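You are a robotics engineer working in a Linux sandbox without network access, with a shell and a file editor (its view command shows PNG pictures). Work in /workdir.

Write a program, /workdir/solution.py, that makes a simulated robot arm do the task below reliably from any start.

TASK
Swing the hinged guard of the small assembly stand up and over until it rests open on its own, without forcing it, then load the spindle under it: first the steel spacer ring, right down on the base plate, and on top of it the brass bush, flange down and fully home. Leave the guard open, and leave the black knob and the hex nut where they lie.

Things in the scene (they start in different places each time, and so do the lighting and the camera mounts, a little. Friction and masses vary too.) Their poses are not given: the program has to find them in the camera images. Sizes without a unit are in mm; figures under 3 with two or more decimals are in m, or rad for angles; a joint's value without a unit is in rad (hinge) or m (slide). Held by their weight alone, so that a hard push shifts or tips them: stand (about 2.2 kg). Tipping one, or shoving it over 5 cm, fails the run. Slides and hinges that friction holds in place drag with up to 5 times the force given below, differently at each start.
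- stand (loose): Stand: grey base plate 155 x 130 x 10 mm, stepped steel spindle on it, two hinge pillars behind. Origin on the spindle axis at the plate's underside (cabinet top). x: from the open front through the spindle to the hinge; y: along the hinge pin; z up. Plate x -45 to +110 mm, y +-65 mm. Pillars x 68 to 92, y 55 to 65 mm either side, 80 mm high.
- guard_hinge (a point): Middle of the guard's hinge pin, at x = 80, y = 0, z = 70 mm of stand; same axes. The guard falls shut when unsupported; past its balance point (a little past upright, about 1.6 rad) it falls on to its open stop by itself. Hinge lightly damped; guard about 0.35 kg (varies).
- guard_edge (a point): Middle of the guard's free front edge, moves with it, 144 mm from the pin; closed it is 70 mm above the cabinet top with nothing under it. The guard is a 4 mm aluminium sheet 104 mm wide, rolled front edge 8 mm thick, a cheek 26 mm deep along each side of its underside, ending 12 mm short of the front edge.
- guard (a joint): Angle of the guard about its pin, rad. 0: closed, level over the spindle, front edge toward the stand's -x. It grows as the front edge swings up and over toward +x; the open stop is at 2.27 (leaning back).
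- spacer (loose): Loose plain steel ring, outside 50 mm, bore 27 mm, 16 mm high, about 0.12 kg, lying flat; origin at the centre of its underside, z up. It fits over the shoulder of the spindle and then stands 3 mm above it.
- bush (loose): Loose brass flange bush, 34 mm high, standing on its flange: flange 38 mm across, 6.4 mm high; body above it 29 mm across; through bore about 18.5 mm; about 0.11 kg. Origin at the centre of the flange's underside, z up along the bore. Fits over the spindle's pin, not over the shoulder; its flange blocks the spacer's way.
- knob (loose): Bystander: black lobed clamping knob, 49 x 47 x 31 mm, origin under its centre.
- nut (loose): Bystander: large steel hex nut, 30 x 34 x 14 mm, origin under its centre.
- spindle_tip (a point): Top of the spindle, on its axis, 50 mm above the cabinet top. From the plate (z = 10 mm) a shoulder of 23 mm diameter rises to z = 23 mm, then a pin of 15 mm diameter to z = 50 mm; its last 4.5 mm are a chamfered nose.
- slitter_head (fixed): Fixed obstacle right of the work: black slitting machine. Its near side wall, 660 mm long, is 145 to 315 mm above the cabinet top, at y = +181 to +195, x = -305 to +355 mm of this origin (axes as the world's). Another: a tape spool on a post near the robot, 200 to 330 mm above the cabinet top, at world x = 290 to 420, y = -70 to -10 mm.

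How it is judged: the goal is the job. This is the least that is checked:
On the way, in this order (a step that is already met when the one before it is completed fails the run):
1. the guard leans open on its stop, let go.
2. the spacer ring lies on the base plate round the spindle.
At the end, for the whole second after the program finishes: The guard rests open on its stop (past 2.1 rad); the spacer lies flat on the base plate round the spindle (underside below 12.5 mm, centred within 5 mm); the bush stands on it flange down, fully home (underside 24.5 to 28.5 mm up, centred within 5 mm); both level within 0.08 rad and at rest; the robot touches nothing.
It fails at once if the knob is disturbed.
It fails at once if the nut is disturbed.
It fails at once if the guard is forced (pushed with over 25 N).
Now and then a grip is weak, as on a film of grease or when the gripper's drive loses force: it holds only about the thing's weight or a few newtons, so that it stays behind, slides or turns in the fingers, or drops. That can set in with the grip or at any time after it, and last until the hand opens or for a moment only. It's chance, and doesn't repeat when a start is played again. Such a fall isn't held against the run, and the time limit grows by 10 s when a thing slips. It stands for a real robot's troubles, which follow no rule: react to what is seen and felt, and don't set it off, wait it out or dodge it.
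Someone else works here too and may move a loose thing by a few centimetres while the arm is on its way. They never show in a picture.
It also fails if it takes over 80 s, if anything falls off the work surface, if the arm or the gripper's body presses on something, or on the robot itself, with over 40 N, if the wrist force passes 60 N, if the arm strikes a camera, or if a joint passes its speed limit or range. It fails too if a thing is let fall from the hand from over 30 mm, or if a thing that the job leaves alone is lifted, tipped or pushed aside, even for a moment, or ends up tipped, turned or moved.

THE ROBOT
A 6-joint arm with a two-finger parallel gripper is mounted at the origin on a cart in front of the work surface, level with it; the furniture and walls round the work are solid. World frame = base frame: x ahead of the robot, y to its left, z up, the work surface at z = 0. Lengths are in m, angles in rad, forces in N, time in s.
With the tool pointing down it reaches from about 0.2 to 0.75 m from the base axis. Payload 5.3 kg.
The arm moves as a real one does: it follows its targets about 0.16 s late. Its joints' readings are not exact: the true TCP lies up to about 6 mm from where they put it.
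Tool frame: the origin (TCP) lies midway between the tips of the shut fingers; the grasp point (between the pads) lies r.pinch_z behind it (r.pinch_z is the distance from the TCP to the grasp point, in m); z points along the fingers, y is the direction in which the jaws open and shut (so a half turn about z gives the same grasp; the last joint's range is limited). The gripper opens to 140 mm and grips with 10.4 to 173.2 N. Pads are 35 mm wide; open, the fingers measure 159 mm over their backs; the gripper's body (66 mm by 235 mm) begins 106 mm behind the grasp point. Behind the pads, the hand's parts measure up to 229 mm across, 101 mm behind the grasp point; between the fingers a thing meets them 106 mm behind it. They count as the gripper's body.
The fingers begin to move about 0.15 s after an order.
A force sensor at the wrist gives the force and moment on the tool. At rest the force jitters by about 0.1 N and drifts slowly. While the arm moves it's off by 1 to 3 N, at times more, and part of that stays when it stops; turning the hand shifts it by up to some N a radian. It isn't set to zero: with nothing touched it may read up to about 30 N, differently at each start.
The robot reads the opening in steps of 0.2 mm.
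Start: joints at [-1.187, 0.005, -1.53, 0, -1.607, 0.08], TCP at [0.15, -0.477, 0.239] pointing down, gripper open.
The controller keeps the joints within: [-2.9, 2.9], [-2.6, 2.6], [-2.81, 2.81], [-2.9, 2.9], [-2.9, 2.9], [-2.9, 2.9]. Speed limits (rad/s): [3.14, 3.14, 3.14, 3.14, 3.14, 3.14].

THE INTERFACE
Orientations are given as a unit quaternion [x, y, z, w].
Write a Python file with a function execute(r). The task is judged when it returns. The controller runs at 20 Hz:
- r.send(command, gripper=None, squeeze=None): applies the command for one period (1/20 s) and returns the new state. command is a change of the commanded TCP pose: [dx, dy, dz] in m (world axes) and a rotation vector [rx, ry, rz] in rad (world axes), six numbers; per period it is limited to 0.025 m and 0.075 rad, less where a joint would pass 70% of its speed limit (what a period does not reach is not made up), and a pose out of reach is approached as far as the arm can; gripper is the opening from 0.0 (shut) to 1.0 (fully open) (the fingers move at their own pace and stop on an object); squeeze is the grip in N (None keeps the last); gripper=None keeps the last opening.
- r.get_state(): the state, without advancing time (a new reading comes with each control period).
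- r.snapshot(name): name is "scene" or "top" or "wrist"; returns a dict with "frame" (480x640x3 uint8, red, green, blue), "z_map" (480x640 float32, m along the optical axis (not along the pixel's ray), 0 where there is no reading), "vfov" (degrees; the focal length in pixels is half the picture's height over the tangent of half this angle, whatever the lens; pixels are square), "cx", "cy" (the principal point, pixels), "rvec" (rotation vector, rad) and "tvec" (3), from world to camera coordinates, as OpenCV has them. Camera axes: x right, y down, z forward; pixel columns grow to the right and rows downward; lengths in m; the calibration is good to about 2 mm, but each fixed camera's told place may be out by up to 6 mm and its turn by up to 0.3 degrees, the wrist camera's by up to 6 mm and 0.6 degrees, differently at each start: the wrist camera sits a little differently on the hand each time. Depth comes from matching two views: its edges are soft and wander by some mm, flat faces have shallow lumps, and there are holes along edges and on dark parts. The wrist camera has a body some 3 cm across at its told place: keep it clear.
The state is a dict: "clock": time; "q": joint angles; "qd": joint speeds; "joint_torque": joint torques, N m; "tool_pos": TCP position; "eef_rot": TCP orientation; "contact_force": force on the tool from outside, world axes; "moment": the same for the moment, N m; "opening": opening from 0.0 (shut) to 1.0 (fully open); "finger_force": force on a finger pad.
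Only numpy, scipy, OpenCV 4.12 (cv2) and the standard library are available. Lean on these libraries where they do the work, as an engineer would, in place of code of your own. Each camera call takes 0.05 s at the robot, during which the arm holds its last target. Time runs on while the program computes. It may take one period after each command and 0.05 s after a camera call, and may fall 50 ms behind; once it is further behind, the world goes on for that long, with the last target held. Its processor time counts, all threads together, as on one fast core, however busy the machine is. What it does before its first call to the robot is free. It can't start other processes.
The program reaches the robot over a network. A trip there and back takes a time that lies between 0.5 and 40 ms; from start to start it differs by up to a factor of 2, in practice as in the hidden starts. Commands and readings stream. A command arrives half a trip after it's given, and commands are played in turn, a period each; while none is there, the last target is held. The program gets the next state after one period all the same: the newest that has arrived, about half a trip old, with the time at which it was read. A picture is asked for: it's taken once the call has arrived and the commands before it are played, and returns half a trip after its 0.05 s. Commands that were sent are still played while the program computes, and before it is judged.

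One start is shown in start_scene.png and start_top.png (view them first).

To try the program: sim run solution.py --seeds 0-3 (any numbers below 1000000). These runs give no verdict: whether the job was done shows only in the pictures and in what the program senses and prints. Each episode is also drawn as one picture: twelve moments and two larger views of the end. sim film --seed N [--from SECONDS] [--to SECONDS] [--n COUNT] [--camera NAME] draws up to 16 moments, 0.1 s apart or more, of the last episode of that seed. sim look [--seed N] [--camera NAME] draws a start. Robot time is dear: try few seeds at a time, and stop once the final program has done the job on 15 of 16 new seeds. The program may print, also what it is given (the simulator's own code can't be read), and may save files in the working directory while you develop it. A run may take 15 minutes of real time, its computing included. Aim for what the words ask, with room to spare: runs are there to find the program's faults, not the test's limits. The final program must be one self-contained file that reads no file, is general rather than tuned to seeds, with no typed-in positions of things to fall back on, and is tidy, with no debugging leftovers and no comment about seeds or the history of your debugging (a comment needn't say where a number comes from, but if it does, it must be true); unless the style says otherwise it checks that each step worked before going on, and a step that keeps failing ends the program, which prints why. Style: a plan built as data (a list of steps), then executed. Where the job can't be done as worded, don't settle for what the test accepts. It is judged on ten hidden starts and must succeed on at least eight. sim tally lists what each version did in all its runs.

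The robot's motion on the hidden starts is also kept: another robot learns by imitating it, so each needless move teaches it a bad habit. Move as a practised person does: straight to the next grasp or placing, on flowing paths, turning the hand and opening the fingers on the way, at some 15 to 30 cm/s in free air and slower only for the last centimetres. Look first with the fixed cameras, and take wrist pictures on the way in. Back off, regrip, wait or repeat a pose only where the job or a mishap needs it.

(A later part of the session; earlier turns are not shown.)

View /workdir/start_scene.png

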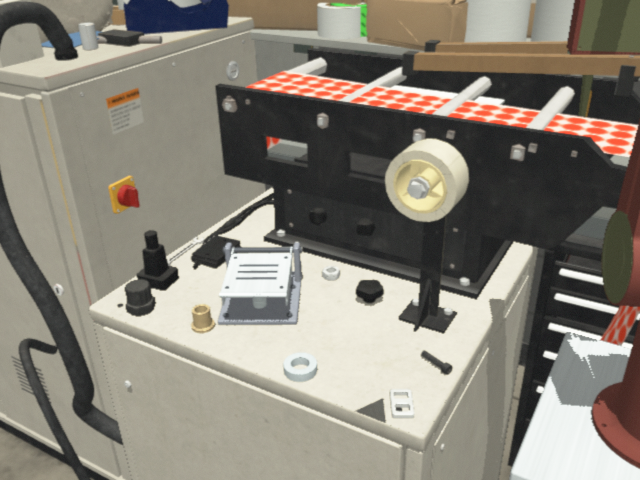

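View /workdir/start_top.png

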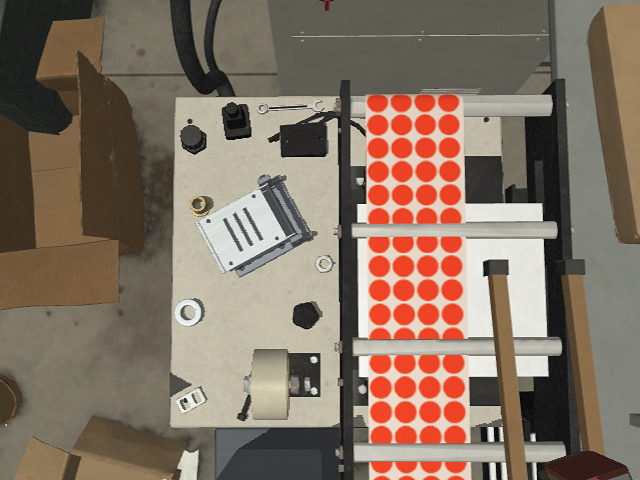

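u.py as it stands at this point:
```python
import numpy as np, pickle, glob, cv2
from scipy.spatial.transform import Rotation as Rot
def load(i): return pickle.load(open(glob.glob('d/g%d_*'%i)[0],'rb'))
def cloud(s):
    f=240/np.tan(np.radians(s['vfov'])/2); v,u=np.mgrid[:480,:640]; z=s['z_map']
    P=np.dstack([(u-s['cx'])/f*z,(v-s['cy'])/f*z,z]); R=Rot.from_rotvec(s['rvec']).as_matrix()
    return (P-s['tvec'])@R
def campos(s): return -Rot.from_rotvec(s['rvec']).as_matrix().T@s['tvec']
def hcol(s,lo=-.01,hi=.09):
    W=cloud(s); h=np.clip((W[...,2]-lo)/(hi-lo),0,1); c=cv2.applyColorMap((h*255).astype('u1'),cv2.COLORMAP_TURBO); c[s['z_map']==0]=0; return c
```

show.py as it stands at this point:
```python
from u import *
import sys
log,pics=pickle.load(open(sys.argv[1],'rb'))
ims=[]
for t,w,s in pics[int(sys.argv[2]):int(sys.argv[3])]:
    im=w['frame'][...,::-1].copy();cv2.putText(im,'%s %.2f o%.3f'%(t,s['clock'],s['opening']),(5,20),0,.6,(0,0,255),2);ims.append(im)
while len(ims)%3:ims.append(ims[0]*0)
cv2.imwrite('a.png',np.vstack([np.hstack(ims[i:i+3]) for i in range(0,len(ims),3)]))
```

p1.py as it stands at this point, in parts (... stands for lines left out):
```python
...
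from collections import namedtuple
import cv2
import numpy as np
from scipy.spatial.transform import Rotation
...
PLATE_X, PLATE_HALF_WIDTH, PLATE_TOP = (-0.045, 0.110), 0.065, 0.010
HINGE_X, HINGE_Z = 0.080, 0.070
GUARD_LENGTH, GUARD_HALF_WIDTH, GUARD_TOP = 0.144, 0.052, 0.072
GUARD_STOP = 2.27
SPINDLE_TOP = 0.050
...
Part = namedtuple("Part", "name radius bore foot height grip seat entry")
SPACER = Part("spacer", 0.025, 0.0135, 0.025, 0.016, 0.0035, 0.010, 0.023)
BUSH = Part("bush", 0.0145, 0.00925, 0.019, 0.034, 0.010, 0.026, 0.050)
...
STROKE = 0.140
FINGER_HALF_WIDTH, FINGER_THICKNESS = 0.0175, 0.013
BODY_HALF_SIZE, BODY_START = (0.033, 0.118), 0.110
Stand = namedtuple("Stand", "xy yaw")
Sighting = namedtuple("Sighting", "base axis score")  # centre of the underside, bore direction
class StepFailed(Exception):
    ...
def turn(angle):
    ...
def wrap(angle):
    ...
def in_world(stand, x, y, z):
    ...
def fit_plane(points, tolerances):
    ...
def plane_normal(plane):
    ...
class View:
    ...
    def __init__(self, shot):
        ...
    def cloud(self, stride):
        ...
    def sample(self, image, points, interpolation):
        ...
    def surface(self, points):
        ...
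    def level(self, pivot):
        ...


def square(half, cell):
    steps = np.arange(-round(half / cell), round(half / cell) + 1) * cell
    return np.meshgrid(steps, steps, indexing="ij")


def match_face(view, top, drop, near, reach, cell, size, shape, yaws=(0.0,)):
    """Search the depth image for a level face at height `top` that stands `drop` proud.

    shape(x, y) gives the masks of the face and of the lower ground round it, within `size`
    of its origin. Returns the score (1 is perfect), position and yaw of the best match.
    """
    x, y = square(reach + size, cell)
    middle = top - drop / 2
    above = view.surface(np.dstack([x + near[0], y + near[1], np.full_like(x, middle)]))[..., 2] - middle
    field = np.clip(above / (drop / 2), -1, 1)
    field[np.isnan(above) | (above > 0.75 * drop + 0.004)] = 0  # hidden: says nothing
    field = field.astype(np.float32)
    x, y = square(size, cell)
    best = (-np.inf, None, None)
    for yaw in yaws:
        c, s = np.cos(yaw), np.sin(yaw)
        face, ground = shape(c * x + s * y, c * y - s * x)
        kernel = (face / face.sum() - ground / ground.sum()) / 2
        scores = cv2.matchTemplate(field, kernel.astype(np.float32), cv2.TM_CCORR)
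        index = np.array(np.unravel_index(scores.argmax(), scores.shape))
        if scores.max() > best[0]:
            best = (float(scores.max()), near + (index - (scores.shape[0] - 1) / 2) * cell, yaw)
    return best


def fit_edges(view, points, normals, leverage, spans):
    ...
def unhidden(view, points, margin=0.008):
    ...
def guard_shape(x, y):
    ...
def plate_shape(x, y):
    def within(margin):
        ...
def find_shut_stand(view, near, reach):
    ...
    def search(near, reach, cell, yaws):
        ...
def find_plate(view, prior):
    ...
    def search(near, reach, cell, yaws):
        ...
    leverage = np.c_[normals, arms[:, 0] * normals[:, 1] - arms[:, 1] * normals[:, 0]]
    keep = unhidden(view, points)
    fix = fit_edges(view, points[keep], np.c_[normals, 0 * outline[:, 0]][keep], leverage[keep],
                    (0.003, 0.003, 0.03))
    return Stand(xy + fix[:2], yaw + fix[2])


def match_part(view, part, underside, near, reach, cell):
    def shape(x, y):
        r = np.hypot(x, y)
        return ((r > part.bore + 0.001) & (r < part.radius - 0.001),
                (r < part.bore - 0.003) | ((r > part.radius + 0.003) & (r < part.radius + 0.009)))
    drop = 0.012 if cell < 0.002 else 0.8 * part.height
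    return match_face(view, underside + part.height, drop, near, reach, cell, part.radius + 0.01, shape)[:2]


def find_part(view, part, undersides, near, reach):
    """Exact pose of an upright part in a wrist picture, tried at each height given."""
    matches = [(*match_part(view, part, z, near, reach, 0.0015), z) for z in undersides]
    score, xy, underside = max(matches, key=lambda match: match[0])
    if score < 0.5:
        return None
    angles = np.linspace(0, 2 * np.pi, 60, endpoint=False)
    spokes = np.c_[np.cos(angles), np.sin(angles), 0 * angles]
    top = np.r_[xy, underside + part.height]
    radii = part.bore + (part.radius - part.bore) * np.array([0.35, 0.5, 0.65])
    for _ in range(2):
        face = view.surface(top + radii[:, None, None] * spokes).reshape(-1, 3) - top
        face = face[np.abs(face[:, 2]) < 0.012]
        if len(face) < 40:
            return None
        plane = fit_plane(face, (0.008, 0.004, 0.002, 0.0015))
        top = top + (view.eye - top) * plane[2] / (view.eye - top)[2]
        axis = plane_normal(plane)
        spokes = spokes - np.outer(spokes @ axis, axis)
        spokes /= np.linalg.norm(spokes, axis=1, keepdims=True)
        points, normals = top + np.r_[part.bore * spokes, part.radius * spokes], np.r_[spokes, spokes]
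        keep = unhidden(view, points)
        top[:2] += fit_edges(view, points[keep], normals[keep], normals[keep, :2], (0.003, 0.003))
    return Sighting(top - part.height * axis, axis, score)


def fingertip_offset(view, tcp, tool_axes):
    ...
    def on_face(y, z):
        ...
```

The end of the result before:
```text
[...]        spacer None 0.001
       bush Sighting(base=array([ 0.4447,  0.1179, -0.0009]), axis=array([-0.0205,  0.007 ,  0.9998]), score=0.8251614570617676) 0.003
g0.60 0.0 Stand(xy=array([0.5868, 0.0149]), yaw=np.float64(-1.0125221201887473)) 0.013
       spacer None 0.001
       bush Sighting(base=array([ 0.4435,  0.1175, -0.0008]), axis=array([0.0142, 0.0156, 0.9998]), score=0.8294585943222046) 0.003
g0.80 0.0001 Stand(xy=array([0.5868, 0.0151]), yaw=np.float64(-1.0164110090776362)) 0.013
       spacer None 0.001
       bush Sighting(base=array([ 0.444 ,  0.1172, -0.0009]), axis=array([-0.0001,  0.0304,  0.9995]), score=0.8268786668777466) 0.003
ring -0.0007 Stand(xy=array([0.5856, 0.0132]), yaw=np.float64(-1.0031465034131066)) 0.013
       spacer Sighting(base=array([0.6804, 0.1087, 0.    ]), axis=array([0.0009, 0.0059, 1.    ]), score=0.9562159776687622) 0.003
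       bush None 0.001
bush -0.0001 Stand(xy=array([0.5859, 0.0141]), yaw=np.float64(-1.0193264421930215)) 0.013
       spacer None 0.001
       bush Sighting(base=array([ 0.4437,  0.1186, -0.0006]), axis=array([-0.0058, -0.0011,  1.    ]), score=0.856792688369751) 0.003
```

```bash
cd /workdir; python3 - <<'E'
s=open('p1.py').read()
s=s.replace('''def match_face(view, top, drop, near, reach, cell, size, shape, yaws=(0.0,)):''','''def is_brass(colour):
    red, blue = colour[..., 0].astype(float), colour[..., 2].astype(float)
    return red - blue > 0.17 * (red + blue) + 2


def is_steel(colour):
    return ~is_brass(colour) & (colour.max(-1) > 62)


def match_face(view, top, drop, near, reach, cell, size, shape, yaws=(0.0,), material=None):''')
s=s.replace('''    above = view.surface(np.dstack([x + near[0], y + near[1], np.full_like(x, middle)]))[..., 2] - middle
    field = np.clip(above / (drop / 2), -1, 1)
''','''    grid = np.dstack([x + near[0], y + near[1], np.full_like(x, middle)])
    above = view.surface(grid)[..., 2] - middle
    field = np.clip(above / (drop / 2), -1, 1)
    if material:
        field[~material(view.sample(view.colour, grid, cv2.INTER_LINEAR)[0])] = -1
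''')
s=s.replace('''def match_part(view, part, underside, near, reach, cell):
    def shape(x, y):
        r = np.hypot(x, y)
        return ((r > part.bore + 0.001) & (r < part.radius - 0.001),
                (r < part.bore - 0.003) | ((r > part.radius + 0.003) & (r < part.radius + 0.009)))
    drop = 0.012 if cell < 0.002 else 0.8 * part.height
    return match_face(view, underside + part.height, drop, near, reach, cell, part.radius + 0.01, shape)[:2]
''','''def part_shape(part):
    def shape(x, y):
        r = np.hypot(x, y)
        return ((r > part.bore + 0.001) & (r < part.radius - 0.001),
                (r < part.bore - 0.003) | ((r > part.radius + 0.003) & (r < part.radius + 0.009)))
    return shape


def spot_part(view, part, near, reach):
    """Rough position of a part on the cabinet top, as the top camera sees it."""
    score, xy, _ = match_face(view, 0.85 * part.height, 0.85 * part.height, near, reach, 0.002,
                              part.radius + 0.01, part_shape(part),
                              material=is_brass if part is BUSH else is_steel)
    return xy if score > 0.3 else None
''')
s=s.replace('''    matches = [(*match_part(view, part, z, near, reach, 0.0015), z) for z in undersides]
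    score, xy, underside = max''','''    matches = [(*match_face(view, z + part.height, 0.012, near, reach, 0.0015, part.radius + 0.01,
                            part_shape(part))[:2], z) for z in undersides]
    score, xy, underside = max''')
open('p1.py','w').write(s)
E
cat > t2.py <<'E'
from p1 import *
import u,p1
for i in range(8):
    v=View(u.load(i)['top']);c=np.array([.55,0.]);v.level(np.r_[c,0])
    print([match_face(v,.85*p.height,.85*p.height,c,.3,.002,p.radius+.01,part_shape(p),material=m)[:2] for p,m in((SPACER,is_steel),(BUSH,is_brass))])
    g=np.array([[[.45,-.095,.03],[.4,.05,0]]]);print('    ',v.sample(v.colour,g,1)[0].tolist())
E
python3 t2.py
cat > p2.py <<'E'


# ---------------------------------------------------------------- motion

PERIOD = 0.05
FAST, CAREFUL, CREEP = 0.28, 0.10, 0.02  # m/s
ACCELERATION, BRAKING = 1.3, 0.65  # m/s^2
POSE_SCALE = np.array([1, 1, 1, 0.21, 0.21])  # a radian of turn counts as this much travel
BUMP_FORCE = 14.0


class Contact(StepFailed):
    """The hand met something; it has stopped."""


def orientation(pose):
    return Rotation.from_euler("ZYX", [pose[3], pose[4], np.pi])


def extent(scaled):
    return max(np.linalg.norm(scaled[:3]), np.linalg.norm(scaled[3:]))


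class Arm:
    """Streams smooth moves to the robot and takes calibrated wrist pictures."""

    def __init__(self, robot):
        self.robot = robot
        self.state = robot.get_state()
        self.sent_position = np.array(self.state["tool_pos"])
        self.sent_turn = Rotation.from_quat(self.state["eef_rot"])
        axes = self.sent_turn.as_matrix()
        self.pose = np.r_[self.sent_position, np.arctan2(axes[1, 0], axes[0, 0]), 0.0]
        self.velocity = np.zeros(5)
        self.floor = 0.0  # height of the cabinet top according to the joint readings
        self.gripper, self.squeeze = None, None
        self.watch = None  # called after each period; may raise
        self.tare()
        view = View(robot.snapshot("wrist"))
        self.mount = axes.T @ view.axes, axes.T @ (view.eye - self.sent_position)
        self.mount_error = None

    @property
    def position(self):
        return self.state["tool_pos"] - (0, 0, self.floor)

    @property
    def force(self):
        return self.state["contact_force"] - self.force_zero

    @property
    def gap(self):
        return self.state["opening"] * STROKE

    def tare(self):
        self.force_zero = np.array(self.state["contact_force"])

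    def set_gap(self, gap, squeeze=None):
        self.gripper, self.squeeze = gap / STROKE, squeeze

    def tick(self):
        position, rotation = self.pose[:3] + (0, 0, self.floor), orientation(self.pose)
        command = np.r_[position - self.sent_position, (rotation * self.sent_turn.inv()).as_rotvec()]
        self.state = self.robot.send(command, self.gripper, self.squeeze)
        self.sent_position, self.sent_turn = position, rotation
        if self.watch:
            self.watch()

    def hold(self, periods):
        self.velocity[:] = 0
        for _ in range(periods):
            self.tick()

    def move(self, goal, speed=FAST, blend=0.0, arrive=0.0, limit=BUMP_FORCE):
        """Head for a pose; with a blend, return that far from it, moving at the arrival speed."""
        while True:
            gap = (goal - self.pose) * POSE_SCALE
            distance = extent(gap)
            if distance <= max(blend, 5e-5):
                return
            ramp = np.sqrt(arrive ** 2 + 2 * BRAKING * (distance - blend) + (BRAKING * PERIOD / 2) ** 2)
            pace = min(speed, max(ramp - BRAKING * PERIOD / 2, CREEP), distance / PERIOD)
            change = gap / distance * pace - self.velocity
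            self.velocity += change * min(1.0, ACCELERATION * PERIOD / max(extent(change), 1e-9))
            self.pose = self.pose + self.velocity * PERIOD / POSE_SCALE
            self.tick()
            if limit and np.linalg.norm(self.force) > limit:
                self.pose[:3], self.velocity[:] = self.position, 0
                raise Contact("the hand met something with %.0f N" % np.linalg.norm(self.force))

    def look(self):
        """A wrist picture whose tcp attribute is where the fingertips were when it was taken."""
        view = View(self.robot.snapshot("wrist"))
        tool_axes = view.axes @ self.mount[0].T
        tcp = view.eye - tool_axes @ self.mount[1]
        if self.mount_error is None:
            self.mount_error = fingertip_offset(view, tcp, tool_axes)
        view.eye = view.eye - tool_axes @ self.mount_error
        floor = view.level(tcp)
        self.pose[2] += self.floor - floor
        self.floor = floor
        view.tcp, view.tool_axes = tcp - (0, 0, floor), tool_axes
        return view


# ---------------------------------------------------------------- the job

WORK_AREA = np.array([0.55, 0.0]), 0.30  # centre and half size of the patch that is searched
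TRANSIT_HEIGHT = 0.44  # clears the slitter and the tape spool
HOOK_TILT, HOOK_RADIUS = np.radians(50), 0.127
GRIP_FORCE = 30.0
FINGER_PLAY = 0.009  # each side of a part, before gripping


class Job:
    """What is known of the scene, and the steps that change it."""

    def __init__(self, robot):
        self.robot, self.arm = robot, Arm(robot)
        self.stand, self.places, self.clutter = None, {}, None

    @property
    def facing(self):
        """Hand yaw with the jaws along the hinge and the wrist camera on the open side."""
        return self.stand.yaw % (2 * np.pi) - np.pi

    def update_stand(self, view):
        stand = find_plate(view, self.stand)
        if stand is None:
            raise StepFailed("the stand is not in the wrist picture")
        self.stand = stand

    def survey(self):
        view = View(self.robot.snapshot("top"))
        view.level(np.r_[WORK_AREA[0], 0])
        self.stand = find_shut_stand(view, *WORK_AREA)
        self.places = {part: spot_part(view, part, *WORK_AREA) for part in (SPACER, BUSH)}
        if self.stand is None or any(xy is None for xy in self.places.values()):
            raise StepFailed("the stand, the spacer or the bush is not in the top picture")

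    def hook(self, x, z, tilt=HOOK_TILT):
        """Hand pose that puts the upper corner of the shut fingertips at (x, z) of the stand."""
        x, z = x - FINGER_HALF_WIDTH * np.cos(tilt), z - FINGER_HALF_WIDTH * np.sin(tilt)
        return np.r_[in_world(self.stand, x, 0, z), self.facing, tilt]

    def reach_stand(self):
        arm = self.arm
        arm.move(np.r_[arm.pose[:2], TRANSIT_HEIGHT, arm.pose[3:]], blend=0.06, arrive=FAST)
        arm.set_gap(0, GRIP_FORCE)
        front = self.hook(-0.12, 0.0, 0.2)
        arm.move(np.r_[front[:2], TRANSIT_HEIGHT - 0.08, front[3:]], blend=0.10, arrive=FAST)
        arm.move(self.hook(-0.11, 0.11), blend=0.09, arrive=FAST)
        self.update_stand(arm.look())

    def swing_guard(self):
        arm = self.arm
        start = np.radians(-11)

        def on_arc(angle):
            return self.hook(HINGE_X - HOOK_RADIUS * np.cos(angle), HINGE_Z + HOOK_RADIUS * np.sin(angle))

        def short_of_edge(distance):
            pose = on_arc(start)
            pose[:3] -= distance * orientation(pose).apply((0, 0, 1))
            return pose

        arm.move(short_of_edge(0.06), blend=0.015, arrive=CAREFUL)
        self.update_stand(arm.look())
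        arm.tare()
        arm.move(short_of_edge(0.04), CAREFUL, blend=0.008, arrive=CAREFUL)
        arm.move(on_arc(start), CAREFUL, blend=0.003, arrive=0.05, limit=8)
        for angle in np.radians(np.arange(0, 101, 5)):
            arm.move(on_arc(angle), 0.06 if angle < 0.05 else 0.17, blend=0.012, arrive=0.17, limit=10)
        arm.move(on_arc(np.radians(101)), 0.17, limit=10)
E
cat > t3.py <<'E'

def execute(r):
    import pickle
    j=Job(r);a=j.arm;log=[];pics=[]
    a.watch=lambda:log.append((a.pose.copy(),a.state))
    def pic(t,c='wrist'):pics.append((t,r.snapshot(c),a.state))
    try:
        j.survey();print(j.stand,j.places)
        j.reach_stand();print(j.stand,a.mount_error,a.floor)
        j.swing_guard();print(j.stand)
    except StepFailed as e:print(e)
    a.hold(4);pic('a');a.hold(20);pic('b')
    for z,x in((.16,-.04),(.08,0)):
        a.move(np.r_[in_world(j.stand,x,0,z),j.facing,0]);a.hold(8);pic('c');j.update_stand(a.look());print(j.stand)
    a.set_gap(.07);a.move(np.r_[j.places[SPACER],.08,j.facing,0]);a.hold(8);pic('d');pic('top','top');pic('sc','scene')
    pickle.dump((log,pics),open('d/e2.pk','wb'))
E
cat p1.py p2.py t3.py > ex.py; sim run ex.py --seeds 7
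```

```text
[(0.6436409950256348, array([0.682, 0.106])), (0.5616182088851929, array([0.444, 0.118]))]
     [[[44, 41, 40], [184, 173, 156]]]
[(0.6404098272323608, array([0.444, 0.112])), (0.629410445690155, array([0.676, 0.116]))]
     [[[106, 100, 87], [201, 188, 163]]]
[(0.6189031004905701, array([0.676, 0.118])), (0.6063080430030823, array([0.452, 0.124]))]
     [[[36, 36, 33], [179, 165, 139]]]
[(0.5118671655654907, array([0.666, 0.124])), (0.5612719058990479, array([0.476, 0.116]))]
     [[[43, 42, 39], [192, 182, 161]]]
[(0.6128418445587158, array([0.436, 0.102])), (0.5381464958190918, array([0.672, 0.11 ]))]
     [[[49, 49, 43], [223, 214, 183]]]
[(0.6172550916671753, array([0.436, 0.126])), (0.6166284680366516, array([0.676, 0.114]))]
     [[[45, 42, 41], [227, 220, 191]]]
[(0.5885012745857239, array([0.69 , 0.096])), (0.4296122193336487, array([0.452, 0.12 ]))]
     [[[61, 59, 53], [193, 184, 166]]]
[(0.6616007089614868, array([0.48 , 0.122])), (0.6100447177886963, array([0.676, 0.108]))]
     [[[67, 64, 57], [179, 171, 150]]]
seed 7: ran (13.48 s)
  peaks (forces smoothed over 0.04 s; joint_speed as a share of its limit): {'wrist_N': 5.57, 'joint_speed': 0.44}
  printed:
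    Stand(xy=array([0.584, 0.004]), yaw=np.float64(-1.2217304763960306)) {Part(name='spacer', radius=0.025, bore=0.0135, foot=0.025, height=0.016, grip=0.0035, seat=0.01, entry=0.023): array([0.48 , 0.122]), Part(name='bush', radius=0.0145, bore=0.00925, foot=0.019, height=0.034, grip=0.01, seat=0.026, entry=0.05): array([0.676, 0.108])}
    Stand(xy=array([5.83666667e-01, 3.33333333e-04]), yaw=np.float64(-1.1937216283205316)) [-0.00122664 -0.00132262 -0.003     ] -0.0011385090127289206
    Stand(xy=array([5.84944444e-01, 1.66666667e-04]), yaw=np.float64(-1.198166072764976))
    Stand(xy=array([ 5.81666667e-01, -2.22222222e-04]), yaw=np.float64(-1.1948327394316427))
    Stand(xy=array([5.80944444e-01, 1.11111111e-04]), yaw=np.float64(-1.1964994060983094))
seed 7 drawn, picture: /workdir/pics/film_10_7.png
1 run
```

View /workdir/pics/film_10_7.png

```bash
cd /workdir; python3 show.py d/e2.pk 0 9; python3 -c "
import pickle,numpy as np
np.set_printoptions(precision=3,suppress=True,linewidth=150)
log,pics=pickle.load(open('d/e2.pk','rb'))
for p,s in log[:190:2]:print(round(s['clock'],2),p,s['tool_pos'],s['contact_force'].round(1))"
```

View /workdir/a.png

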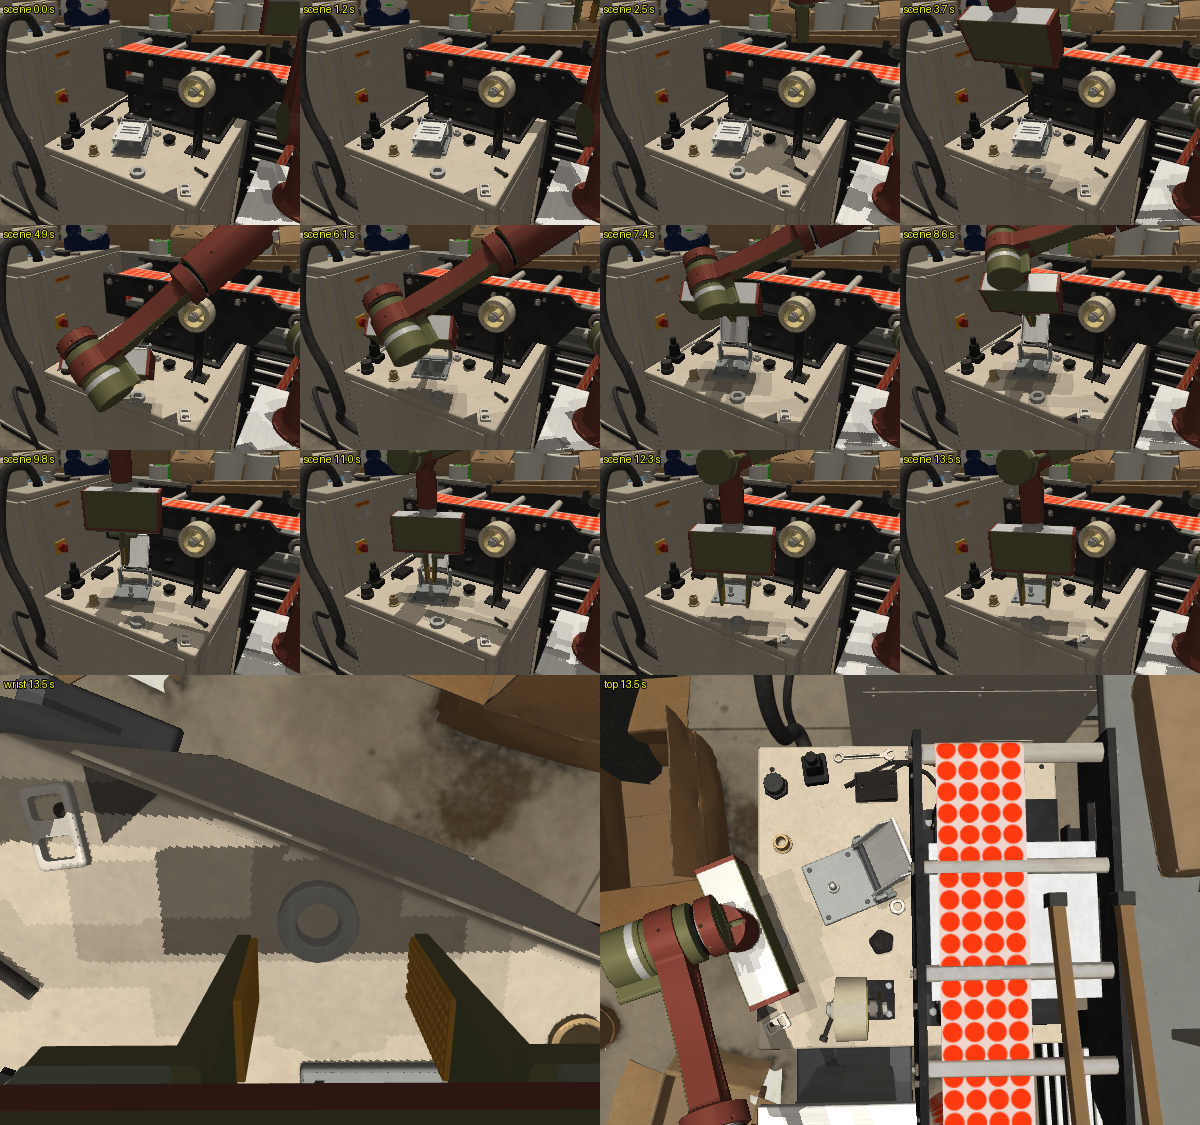

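```text
0.16 [ 0.15  -0.477  0.241 -1.267  0.   ] [ 0.15  -0.477  0.238] [ 2.9 -9.3  1. ]
0.26 [ 0.15  -0.477  0.258 -1.267  0.   ] [ 0.15  -0.478  0.24 ] [ 2.3 -8.2 -3.1]
0.36 [ 0.15  -0.477  0.285 -1.267  0.   ] [ 0.15  -0.477  0.252] [ 3.2 -8.9 -3.3]
0.46 [ 0.15  -0.477  0.313 -1.267  0.   ] [ 0.15  -0.478  0.275] [ 1.7 -8.5 -0.5]
0.56 [ 0.15  -0.477  0.341 -1.267  0.   ] [ 0.15  -0.478  0.301] [ 2.8 -8.2 -1.8]
0.66 [ 0.15  -0.477  0.369 -1.267  0.   ] [ 0.15  -0.478  0.329] [ 1.9 -9.8 -0.7]
0.76 [ 0.151 -0.475  0.394 -1.257  0.001] [ 0.15  -0.478  0.357] [ 3.  -8.9  1.3]
0.86 [ 0.157 -0.465  0.41  -1.208  0.004] [ 0.15  -0.477  0.383] [  1.  -10.5   2.3]
0.96 [ 0.168 -0.449  0.417 -1.119  0.009] [ 0.154 -0.47   0.403] [  1.9 -11.5   3.4]
1.06 [ 0.182 -0.426  0.416 -0.999  0.017] [ 0.163 -0.458  0.411] [  1.2 -10.   -1.8]
1.16 [ 0.197 -0.402  0.413 -0.876  0.025] [ 0.177 -0.44   0.416] [ 4.  -9.3  0.6]
1.26 [ 0.212 -0.379  0.411 -0.753  0.032] [ 0.192 -0.418  0.416] [ 2.9 -8.5  2.4]
1.36 [ 0.227 -0.355  0.409 -0.63   0.04 ] [ 0.208 -0.394  0.414] [-0.5 -9.9  0.2]
1.46 [ 0.242 -0.331  0.406 -0.507  0.048] [ 0.223 -0.371  0.412] [ 4.8 -8.   1.5]
1.56 [ 0.257 -0.308  0.404 -0.384  0.055] [ 0.238 -0.347  0.409] [  1.7 -11.1   2. ]
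1.66 [ 0.272 -0.284  0.402 -0.261  0.063] [ 0.253 -0.323  0.407] [-2.  -9.   2.6]
1.76 [ 0.287 -0.261  0.399 -0.138  0.071] [ 0.268 -0.3    0.405] [  2.5 -11.7   2.6]
1.86 [ 0.302 -0.237  0.397 -0.015  0.079] [ 0.283 -0.276  0.403] [ -1.3 -10.7   1.4]
1.96 [ 0.317 -0.214  0.394  0.108  0.086] [ 0.298 -0.252  0.4  ] [ 2.7 -6.3 -1.2]
2.06 [ 0.332 -0.19   0.392  0.231  0.094] [ 0.313 -0.228  0.398] [ 2.4 -7.8 -0. ]
2.16 [ 0.347 -0.167  0.39   0.354  0.102] [ 0.328 -0.204  0.396] [ 0.6 -9.2 -1.4]
2.26 [ 0.362 -0.143  0.387  0.477  0.109] [ 0.341 -0.18   0.395] [-2.7 -7.6  0.2]
2.36 [ 0.377 -0.12   0.385  0.601  0.117] [ 0.353 -0.155  0.394] [-0.3 -6.9  0.8]
2.46 [ 0.392 -0.096  0.383  0.724  0.125] [ 0.367 -0.132  0.39 ] [-0.6 -7.5  3.3]
2.56 [ 0.407 -0.072  0.38   0.847  0.133] [ 0.381 -0.108  0.386] [-3.3 -9.3  2.2]
2.66 [ 0.422 -0.049  0.378  0.97   0.14 ] [ 0.396 -0.085  0.384] [-3.3 -9.6  1.6]
2.76 [ 0.437 -0.025  0.376  1.093  0.148] [ 0.411 -0.062  0.382] [  0.7 -10.4   0.3]
2.86 [ 0.451 -0.002  0.373  1.216  0.156] [ 0.425 -0.039  0.379] [-1.7 -9.2 -0.1]
2.96 [0.466 0.022 0.371 1.339 0.164] [ 0.44  -0.015  0.377] [ -2.4 -11.2  -0. ]
3.06 [0.481 0.045 0.369 1.462 0.171] [0.455 0.008 0.375] [-0.8 -9.9  0.1]
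3.16 [0.495 0.067 0.364 1.574 0.185] [0.47  0.031 0.372] [ -1.4 -11.3   0.5]
3.26 [0.505 0.081 0.349 1.651 0.224] [0.484 0.053 0.368] [ -1.1 -13.2   2.5]
3.36 [0.51  0.087 0.325 1.691 0.287] [0.497 0.07  0.359] [ -1.  -10.    5.4]
3.46 [0.514 0.091 0.297 1.719 0.358] [0.505 0.081 0.341] [-2.8 -9.9  3.3]
3.56 [0.518 0.094 0.27  1.746 0.428] [0.511 0.087 0.316] [-1.9 -7.3  1.5]
3.66 [0.522 0.098 0.242 1.774 0.499] [0.515 0.092 0.289] [-2.5 -9.9 -0. ]
3.76 [0.526 0.102 0.215 1.801 0.569] [0.519 0.096 0.262] [ -3.5 -10.9   2.3]
3.86 [0.53  0.106 0.187 1.829 0.64 ] [0.524 0.099 0.234] [ -3.1 -11.4   3. ]
4.01 [0.533 0.106 0.161 1.856 0.701] [0.529 0.105 0.195] [-1.3 -9.1 -1.5]
4.11 [0.537 0.103 0.134 1.884 0.753] [0.532 0.106 0.175] [ -3.6 -11.9   0.9]
4.21 [0.541 0.1   0.11  1.908 0.798] [0.536 0.104 0.152] [ -3.4 -12.4  -0. ]
4.31 [0.543 0.098 0.093 1.925 0.83 ] [0.54  0.101 0.128] [-2.7 -9.8 -0.3]
4.41 [0.545 0.096 0.082 1.936 0.851] [0.542 0.099 0.108] [ -1.7 -11.6  -0.8]
4.56 [0.548 0.091 0.074 1.939 0.858] [0.545 0.096 0.089] [-2.8 -9.5  1. ]
4.66 [0.551 0.086 0.066 1.941 0.866] [0.547 0.094 0.08 ] [ -2.6 -10.4  -0.2]
4.76 [0.553 0.08  0.059 1.942 0.869] [0.549 0.091 0.072] [-3.1 -9.2  0.2]
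4.86 [0.556 0.073 0.052 1.943 0.87 ] [0.552 0.085 0.063] [-3.1 -9.8 -0.7]
4.96 [0.559 0.066 0.046 1.943 0.871] [0.555 0.078 0.056] [-2.9 -9.9  1.5]
5.06 [0.562 0.059 0.039 1.943 0.872] [0.558 0.07  0.049] [ -3.2 -10.    0.1]
5.16 [0.564 0.054 0.034 1.943 0.872] [0.56  0.063 0.042] [ -2.4 -11.3  -0.5]
5.26 [0.564 0.053 0.038 1.943 0.873] [0.563 0.057 0.037] [ -1.8 -11.2  -0.1]
5.36 [0.564 0.054 0.044 1.943 0.873] [0.563 0.054 0.036] [ -2.3 -11.6   0.2]
5.46 [0.564 0.054 0.053 1.943 0.873] [0.564 0.053 0.037] [ -2.2 -10.1  -0.3]
5.56 [0.564 0.053 0.07  1.943 0.873] [0.564 0.053 0.044] [-3.8 -4.4 -3.7]
5.66 [0.565 0.05  0.086 1.943 0.873] [0.564 0.051 0.059] [ -3.1 -10.3  -3.7]
5.76 [0.567 0.046 0.102 1.943 0.873] [0.565 0.05  0.076] [ -3.9 -10.4  -1.4]
5.86 [0.57  0.039 0.118 1.943 0.873] [0.567 0.047 0.093] [-4.  -9.8  0.1]
5.96 [0.573 0.031 0.132 1.943 0.873] [0.569 0.042 0.109] [ -3.6 -10.8  -2.1]
6.06 [0.577 0.021 0.144 1.943 0.873] [0.571 0.035 0.123] [-1.7 -8.7 -2.4]
6.16 [0.581 0.009 0.156 1.943 0.873] [0.574 0.026 0.136] [-1.3 -7.4 -0.9]
6.26 [ 0.586 -0.004  0.165  1.943  0.873] [0.578 0.015 0.148] [-3.8 -7.4  0.6]
6.36 [ 0.592 -0.017  0.173  1.943  0.873] [0.583 0.002 0.16 ] [-1.9 -7.3  0.1]
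6.46 [ 0.598 -0.032  0.178  1.943  0.873] [ 0.587 -0.013  0.169] [-2.3 -9.5 -1. ]
6.56 [ 0.603 -0.047  0.182  1.943  0.873] [ 0.593 -0.026  0.176] [-4.9 -9.   0.5]
6.66 [ 0.609 -0.063  0.183  1.943  0.873] [ 0.601 -0.04   0.182] [ -3.3 -10.    1.8]
6.76 [ 0.615 -0.078  0.182  1.943  0.873] [ 0.608 -0.055  0.185] [ -3.1 -11.2   0. ]
6.86 [ 0.618 -0.085  0.181  1.943  0.873] [ 0.614 -0.07   0.185] [ -1.2 -11.4   0.9]
6.96 [ 0.619 -0.086  0.181  1.943  0.873] [ 0.618 -0.08   0.184] [ -3.1 -11.8   1.4]
7.06 [ 0.619 -0.086  0.181  1.943  0.873] [ 0.619 -0.085  0.183] [ -3.2 -10.9   1.1]
7.22 [ 0.619 -0.086  0.181  1.943  0.873] [ 0.619 -0.087  0.182] [ -2.5 -10.3   0.8]
7.32 [ 0.619 -0.086  0.181  1.943  0.873] [ 0.619 -0.087  0.181] [ -2.4 -10.1   0.9]
7.42 [ 0.619 -0.086  0.181  1.943  0.873] [ 0.619 -0.087  0.181] [ -2.7 -10.2   0.8]
7.52 [ 0.619 -0.086  0.181  1.943  0.873] [ 0.619 -0.087  0.181] [ -2.5 -10.1   0.9]
7.62 [ 0.619 -0.086  0.181  1.943  0.873] [ 0.619 -0.087  0.181] [ -2.6 -10.1   0.8]
7.72 [ 0.619 -0.086  0.181  1.943  0.873] [ 0.619 -0.087  0.181] [ -2.5 -10.1   0.9]
7.82 [ 0.619 -0.086  0.181  1.943  0.873] [ 0.619 -0.087  0.181] [ -2.5 -10.    0.9]
7.92 [ 0.619 -0.086  0.181  1.943  0.873] [ 0.619 -0.087  0.181] [ -2.5 -10.1   0.9]
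8.02 [ 0.619 -0.086  0.181  1.943  0.873] [ 0.619 -0.087  0.181] [ -2.5 -10.1   1. ]
8.12 [ 0.619 -0.086  0.181  1.943  0.873] [ 0.619 -0.087  0.181] [ -2.5 -10.2   0.8]
8.27 [ 0.618 -0.084  0.181  1.943  0.857] [ 0.619 -0.087  0.181] [-2.5 -9.4  0.8]
8.37 [ 0.614 -0.073  0.179  1.943  0.78 ] [ 0.618 -0.087  0.182] [ -1.8 -11.4  -1.5]
8.47 [ 0.607 -0.055  0.176  1.943  0.651] [ 0.614 -0.081  0.179] [-2.3 -9.5 -0.5]
8.57 [ 0.599 -0.036  0.173  1.943  0.518] [ 0.607 -0.069  0.175] [-2.6 -9.6  0.5]
8.67 [ 0.592 -0.017  0.169  1.943  0.385] [ 0.602 -0.051  0.171] [-0.  -9.7  1.4]
8.77 [0.584 0.002 0.166 1.943 0.252] [ 0.596 -0.032  0.167] [ -2.2 -12.8   2.3]
8.87 [0.578 0.017 0.163 1.943 0.142] [ 0.588 -0.014  0.165] [ -1.1 -11.3   0.1]
8.97 [0.574 0.028 0.162 1.943 0.063] [0.582 0.003 0.165] [ -1.4 -10.5   2. ]
9.07 [0.571 0.035 0.16  1.943 0.016] [0.578 0.017 0.164] [ -2.2 -11.3   0.7]
9.17 [0.57  0.037 0.16  1.943 0.   ] [0.574 0.026 0.163] [  0.1 -12.2  -0.4]
9.27 [0.57  0.037 0.16  1.943 0.   ] [0.573 0.031 0.162] [ -1.5 -12.3  -0.4]
9.37 [0.57  0.037 0.16  1.943 0.   ] [0.572 0.034 0.162] [ -2.  -12.4   0.9]
9.47 [0.57  0.037 0.16  1.943 0.   ] [0.571 0.035 0.161] [ -2.2 -12.3   0.6]
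9.57 [0.57  0.037 0.16  1.943 0.   ] [0.571 0.036 0.161] [ -2.  -11.5   1. ]
9.78 [0.572 0.033 0.153 1.944 0.   ] [0.571 0.037 0.16 ] [ -2.  -11.5   1.2]
9.88 [0.574 0.024 0.132 1.945 0.   ] [0.571 0.034 0.157] [ -2.  -10.6   4.5]
```

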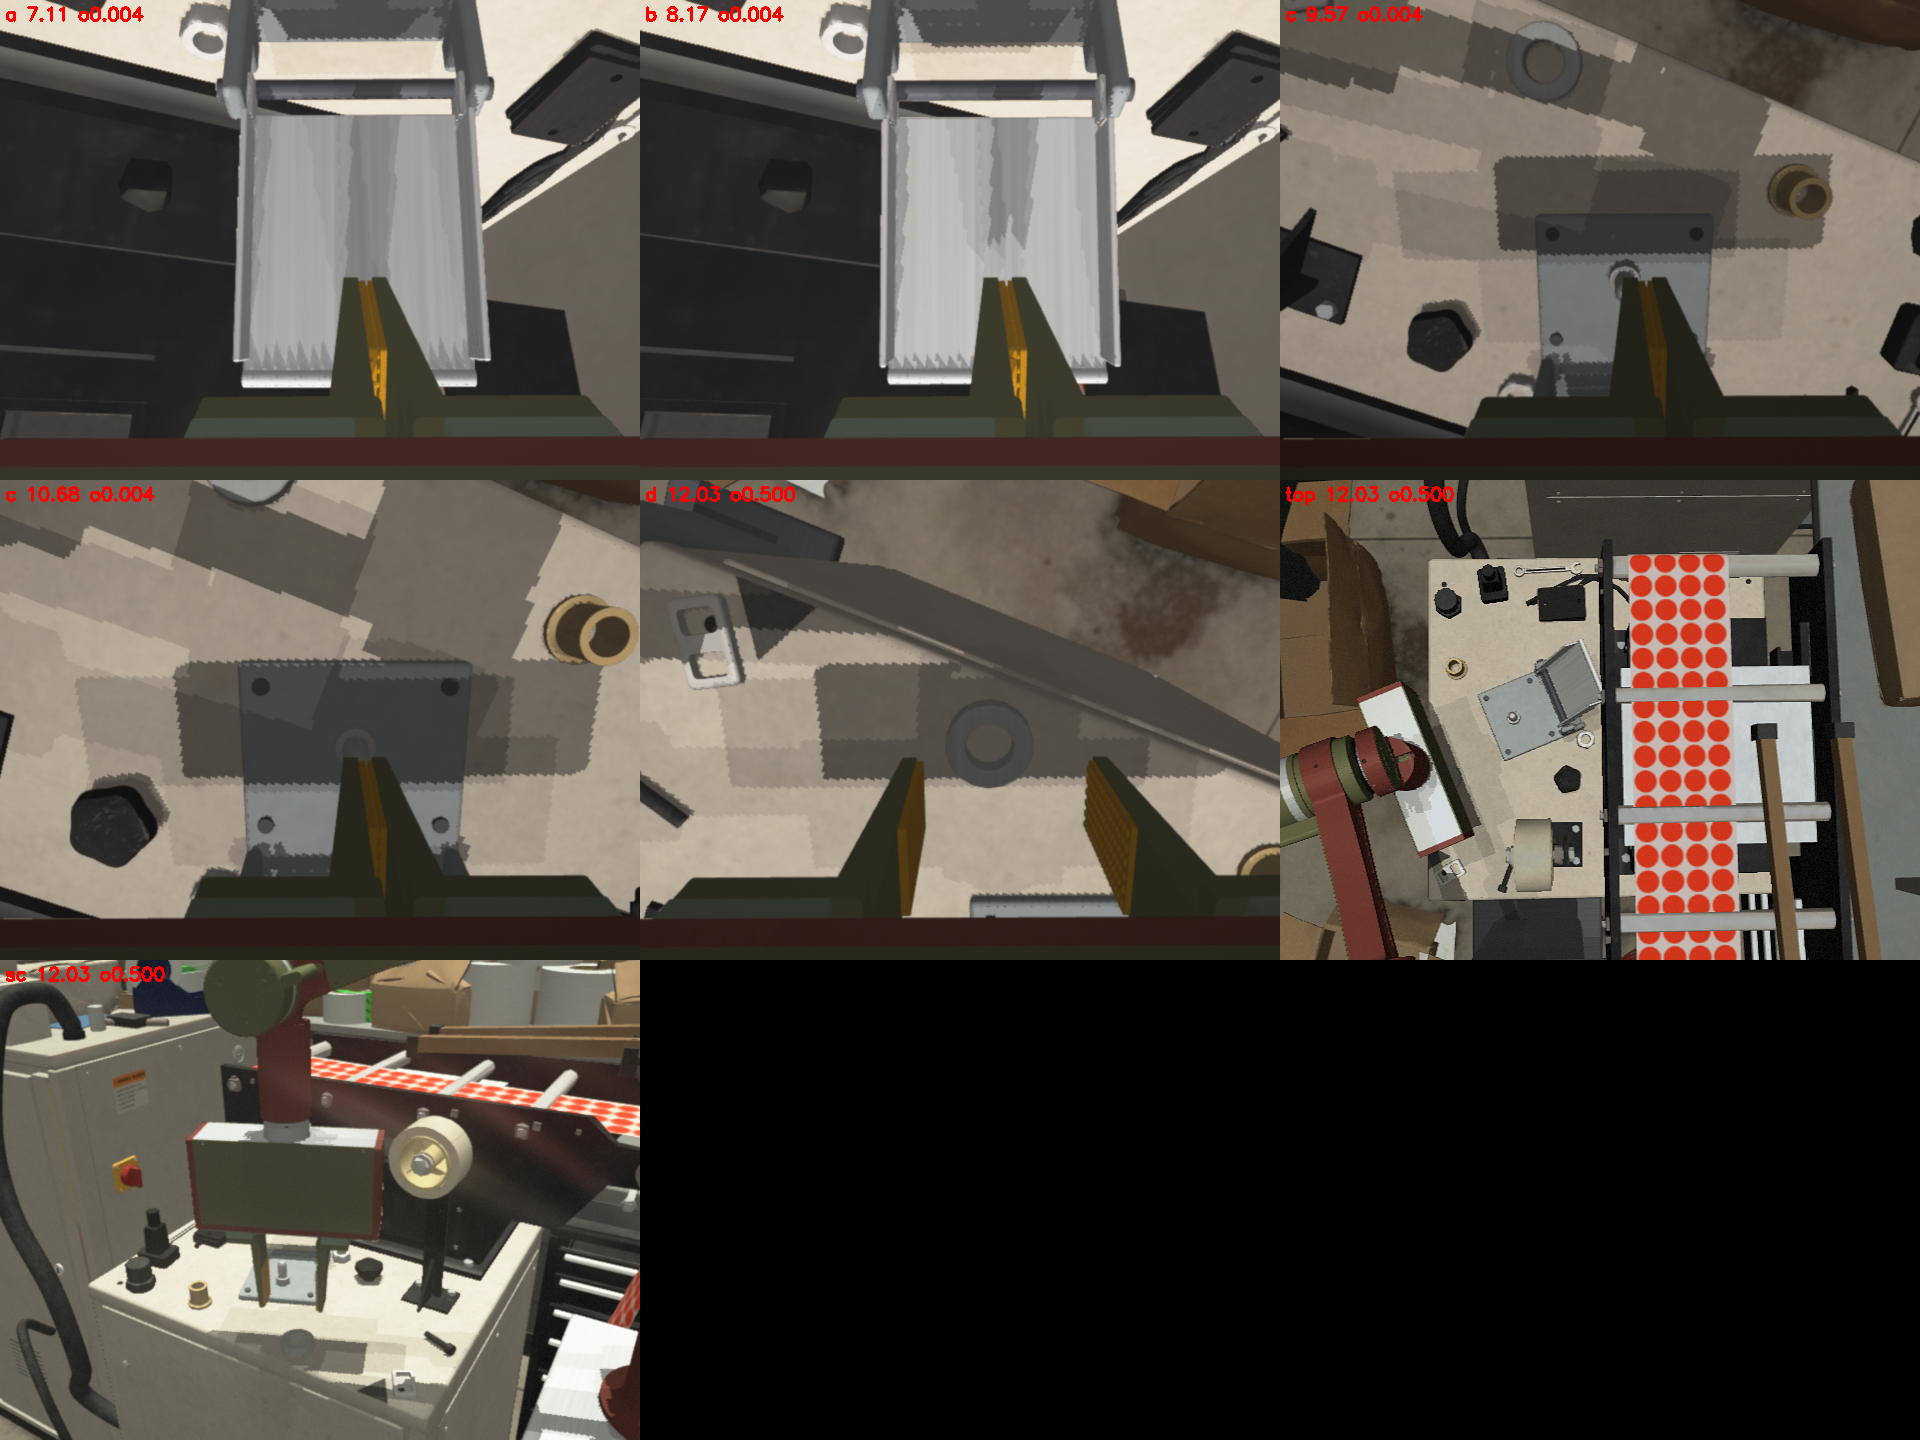

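```bash
cd /workdir; cat > t4.py <<'E'
from p1 import *
import pickle
np.set_printoptions(precision=4,suppress=True,linewidth=150)
log,pics=pickle.load(open('d/e2.pk','rb'))
st=Stand(np.array([.582,0]),-1.196)
im=np.zeros((900,1500,3),'u1')
for k,(t,w,s) in enumerate(pics):
    if t not in('a','b','top'):continue
    v=View(w);P=v.cloud(1);L=np.c_[(P[:,:2]-st.xy)@turn(st.yaw),P[:,2]]
    m=(abs(L[:,1])<.04)&(L[:,0]>-.06)&(L[:,0]<.3)&(L[:,2]>-.01)&(L[:,2]<.27)
    im[(870-L[m,2]*3000).astype(int),(200+L[m,0]*3000).astype(int)]={'a':(0,0,255),'b':(0,255,0),'top':(255,200,0)}[t]
    d=L[:,[0,2]]-(.08,.07);r=np.hypot(*d.T);a=np.arctan2(d[:,1],-d[:,0]);m=(abs(L[:,1])<.04)&(r>.05)&(r<.11)&(a>1.6)&(a<2.6)
    print(t,np.percentile(a[m],[10,50,90]))
    if t=='b':
        m=(P[:,2]>.16)&(P[:,2]<.19)&(P[:,0]>.45)&(P[:,0]<.55)&(P[:,1]<-.1);print('wall',np.percentile(P[m,1],[10,50,90]))
for a in(2.1,2.27):cv2.line(im,(440,660),(int(440-432*np.cos(a)),int(660-432*np.sin(a))),(255,255,255))
cv2.imwrite('a.png',im)
cv2.imwrite('b.png',cv2.resize(pics[-2][1]['frame'][130:300,180:380,::-1],None,fx=5,fy=5,interpolation=2))
E
python3 t4.py
```

View /workdir/a.png

View /workdir/b.png

```text
a [1.7151 1.7361 1.7499]
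b [1.8287 1.8517 1.8667]
wall [-0.4299 -0.1487 -0.1475]
top [1.9501 1.9877 2.0276]
```

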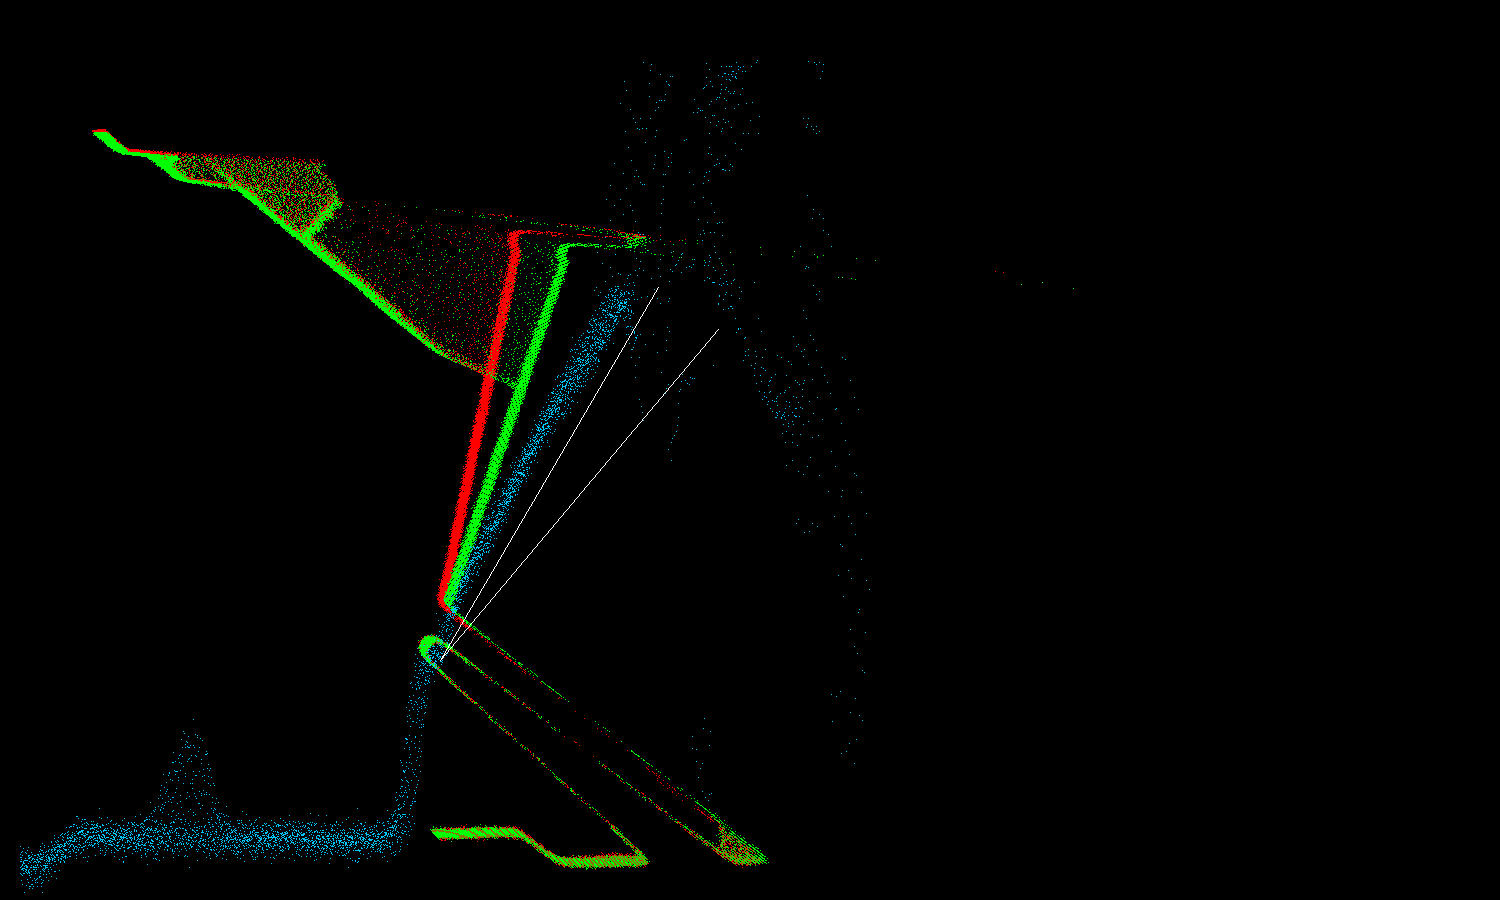

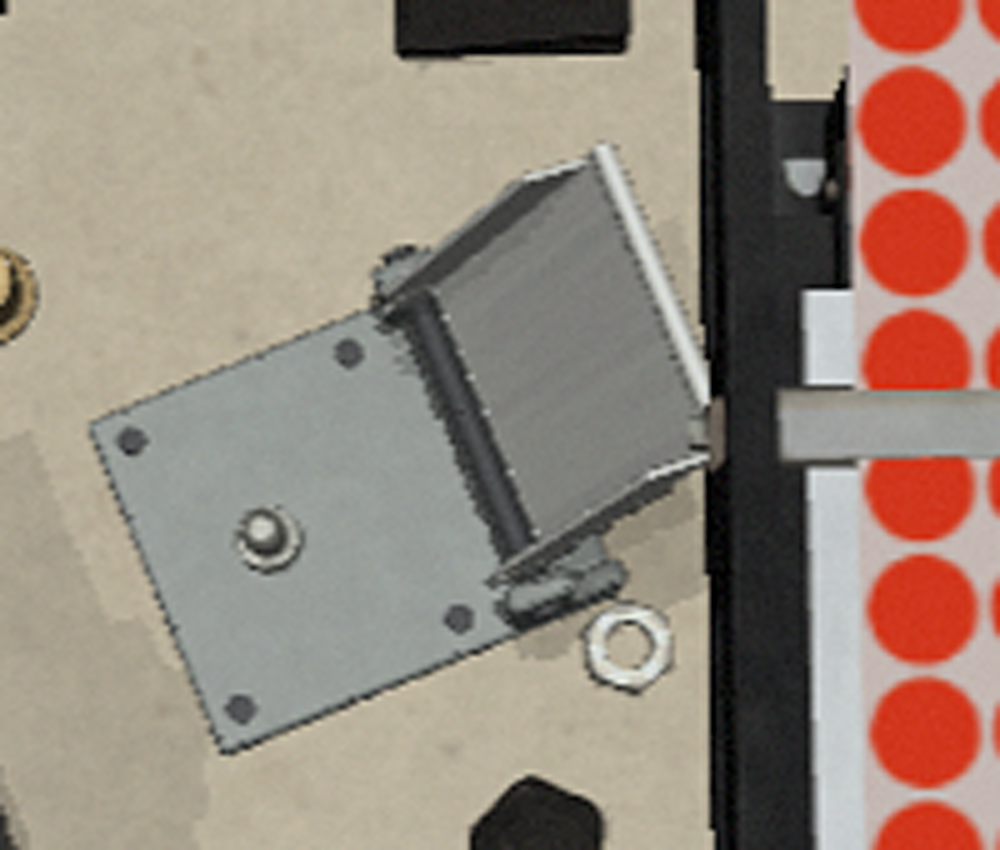

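```bash
cd /workdir; sim film --seed 7 --from 7 --to 13.4 --n 12 --camera top
```

```text
picture: /workdir/pics/part_0_7.png
```

View /workdir/pics/part_0_7.png

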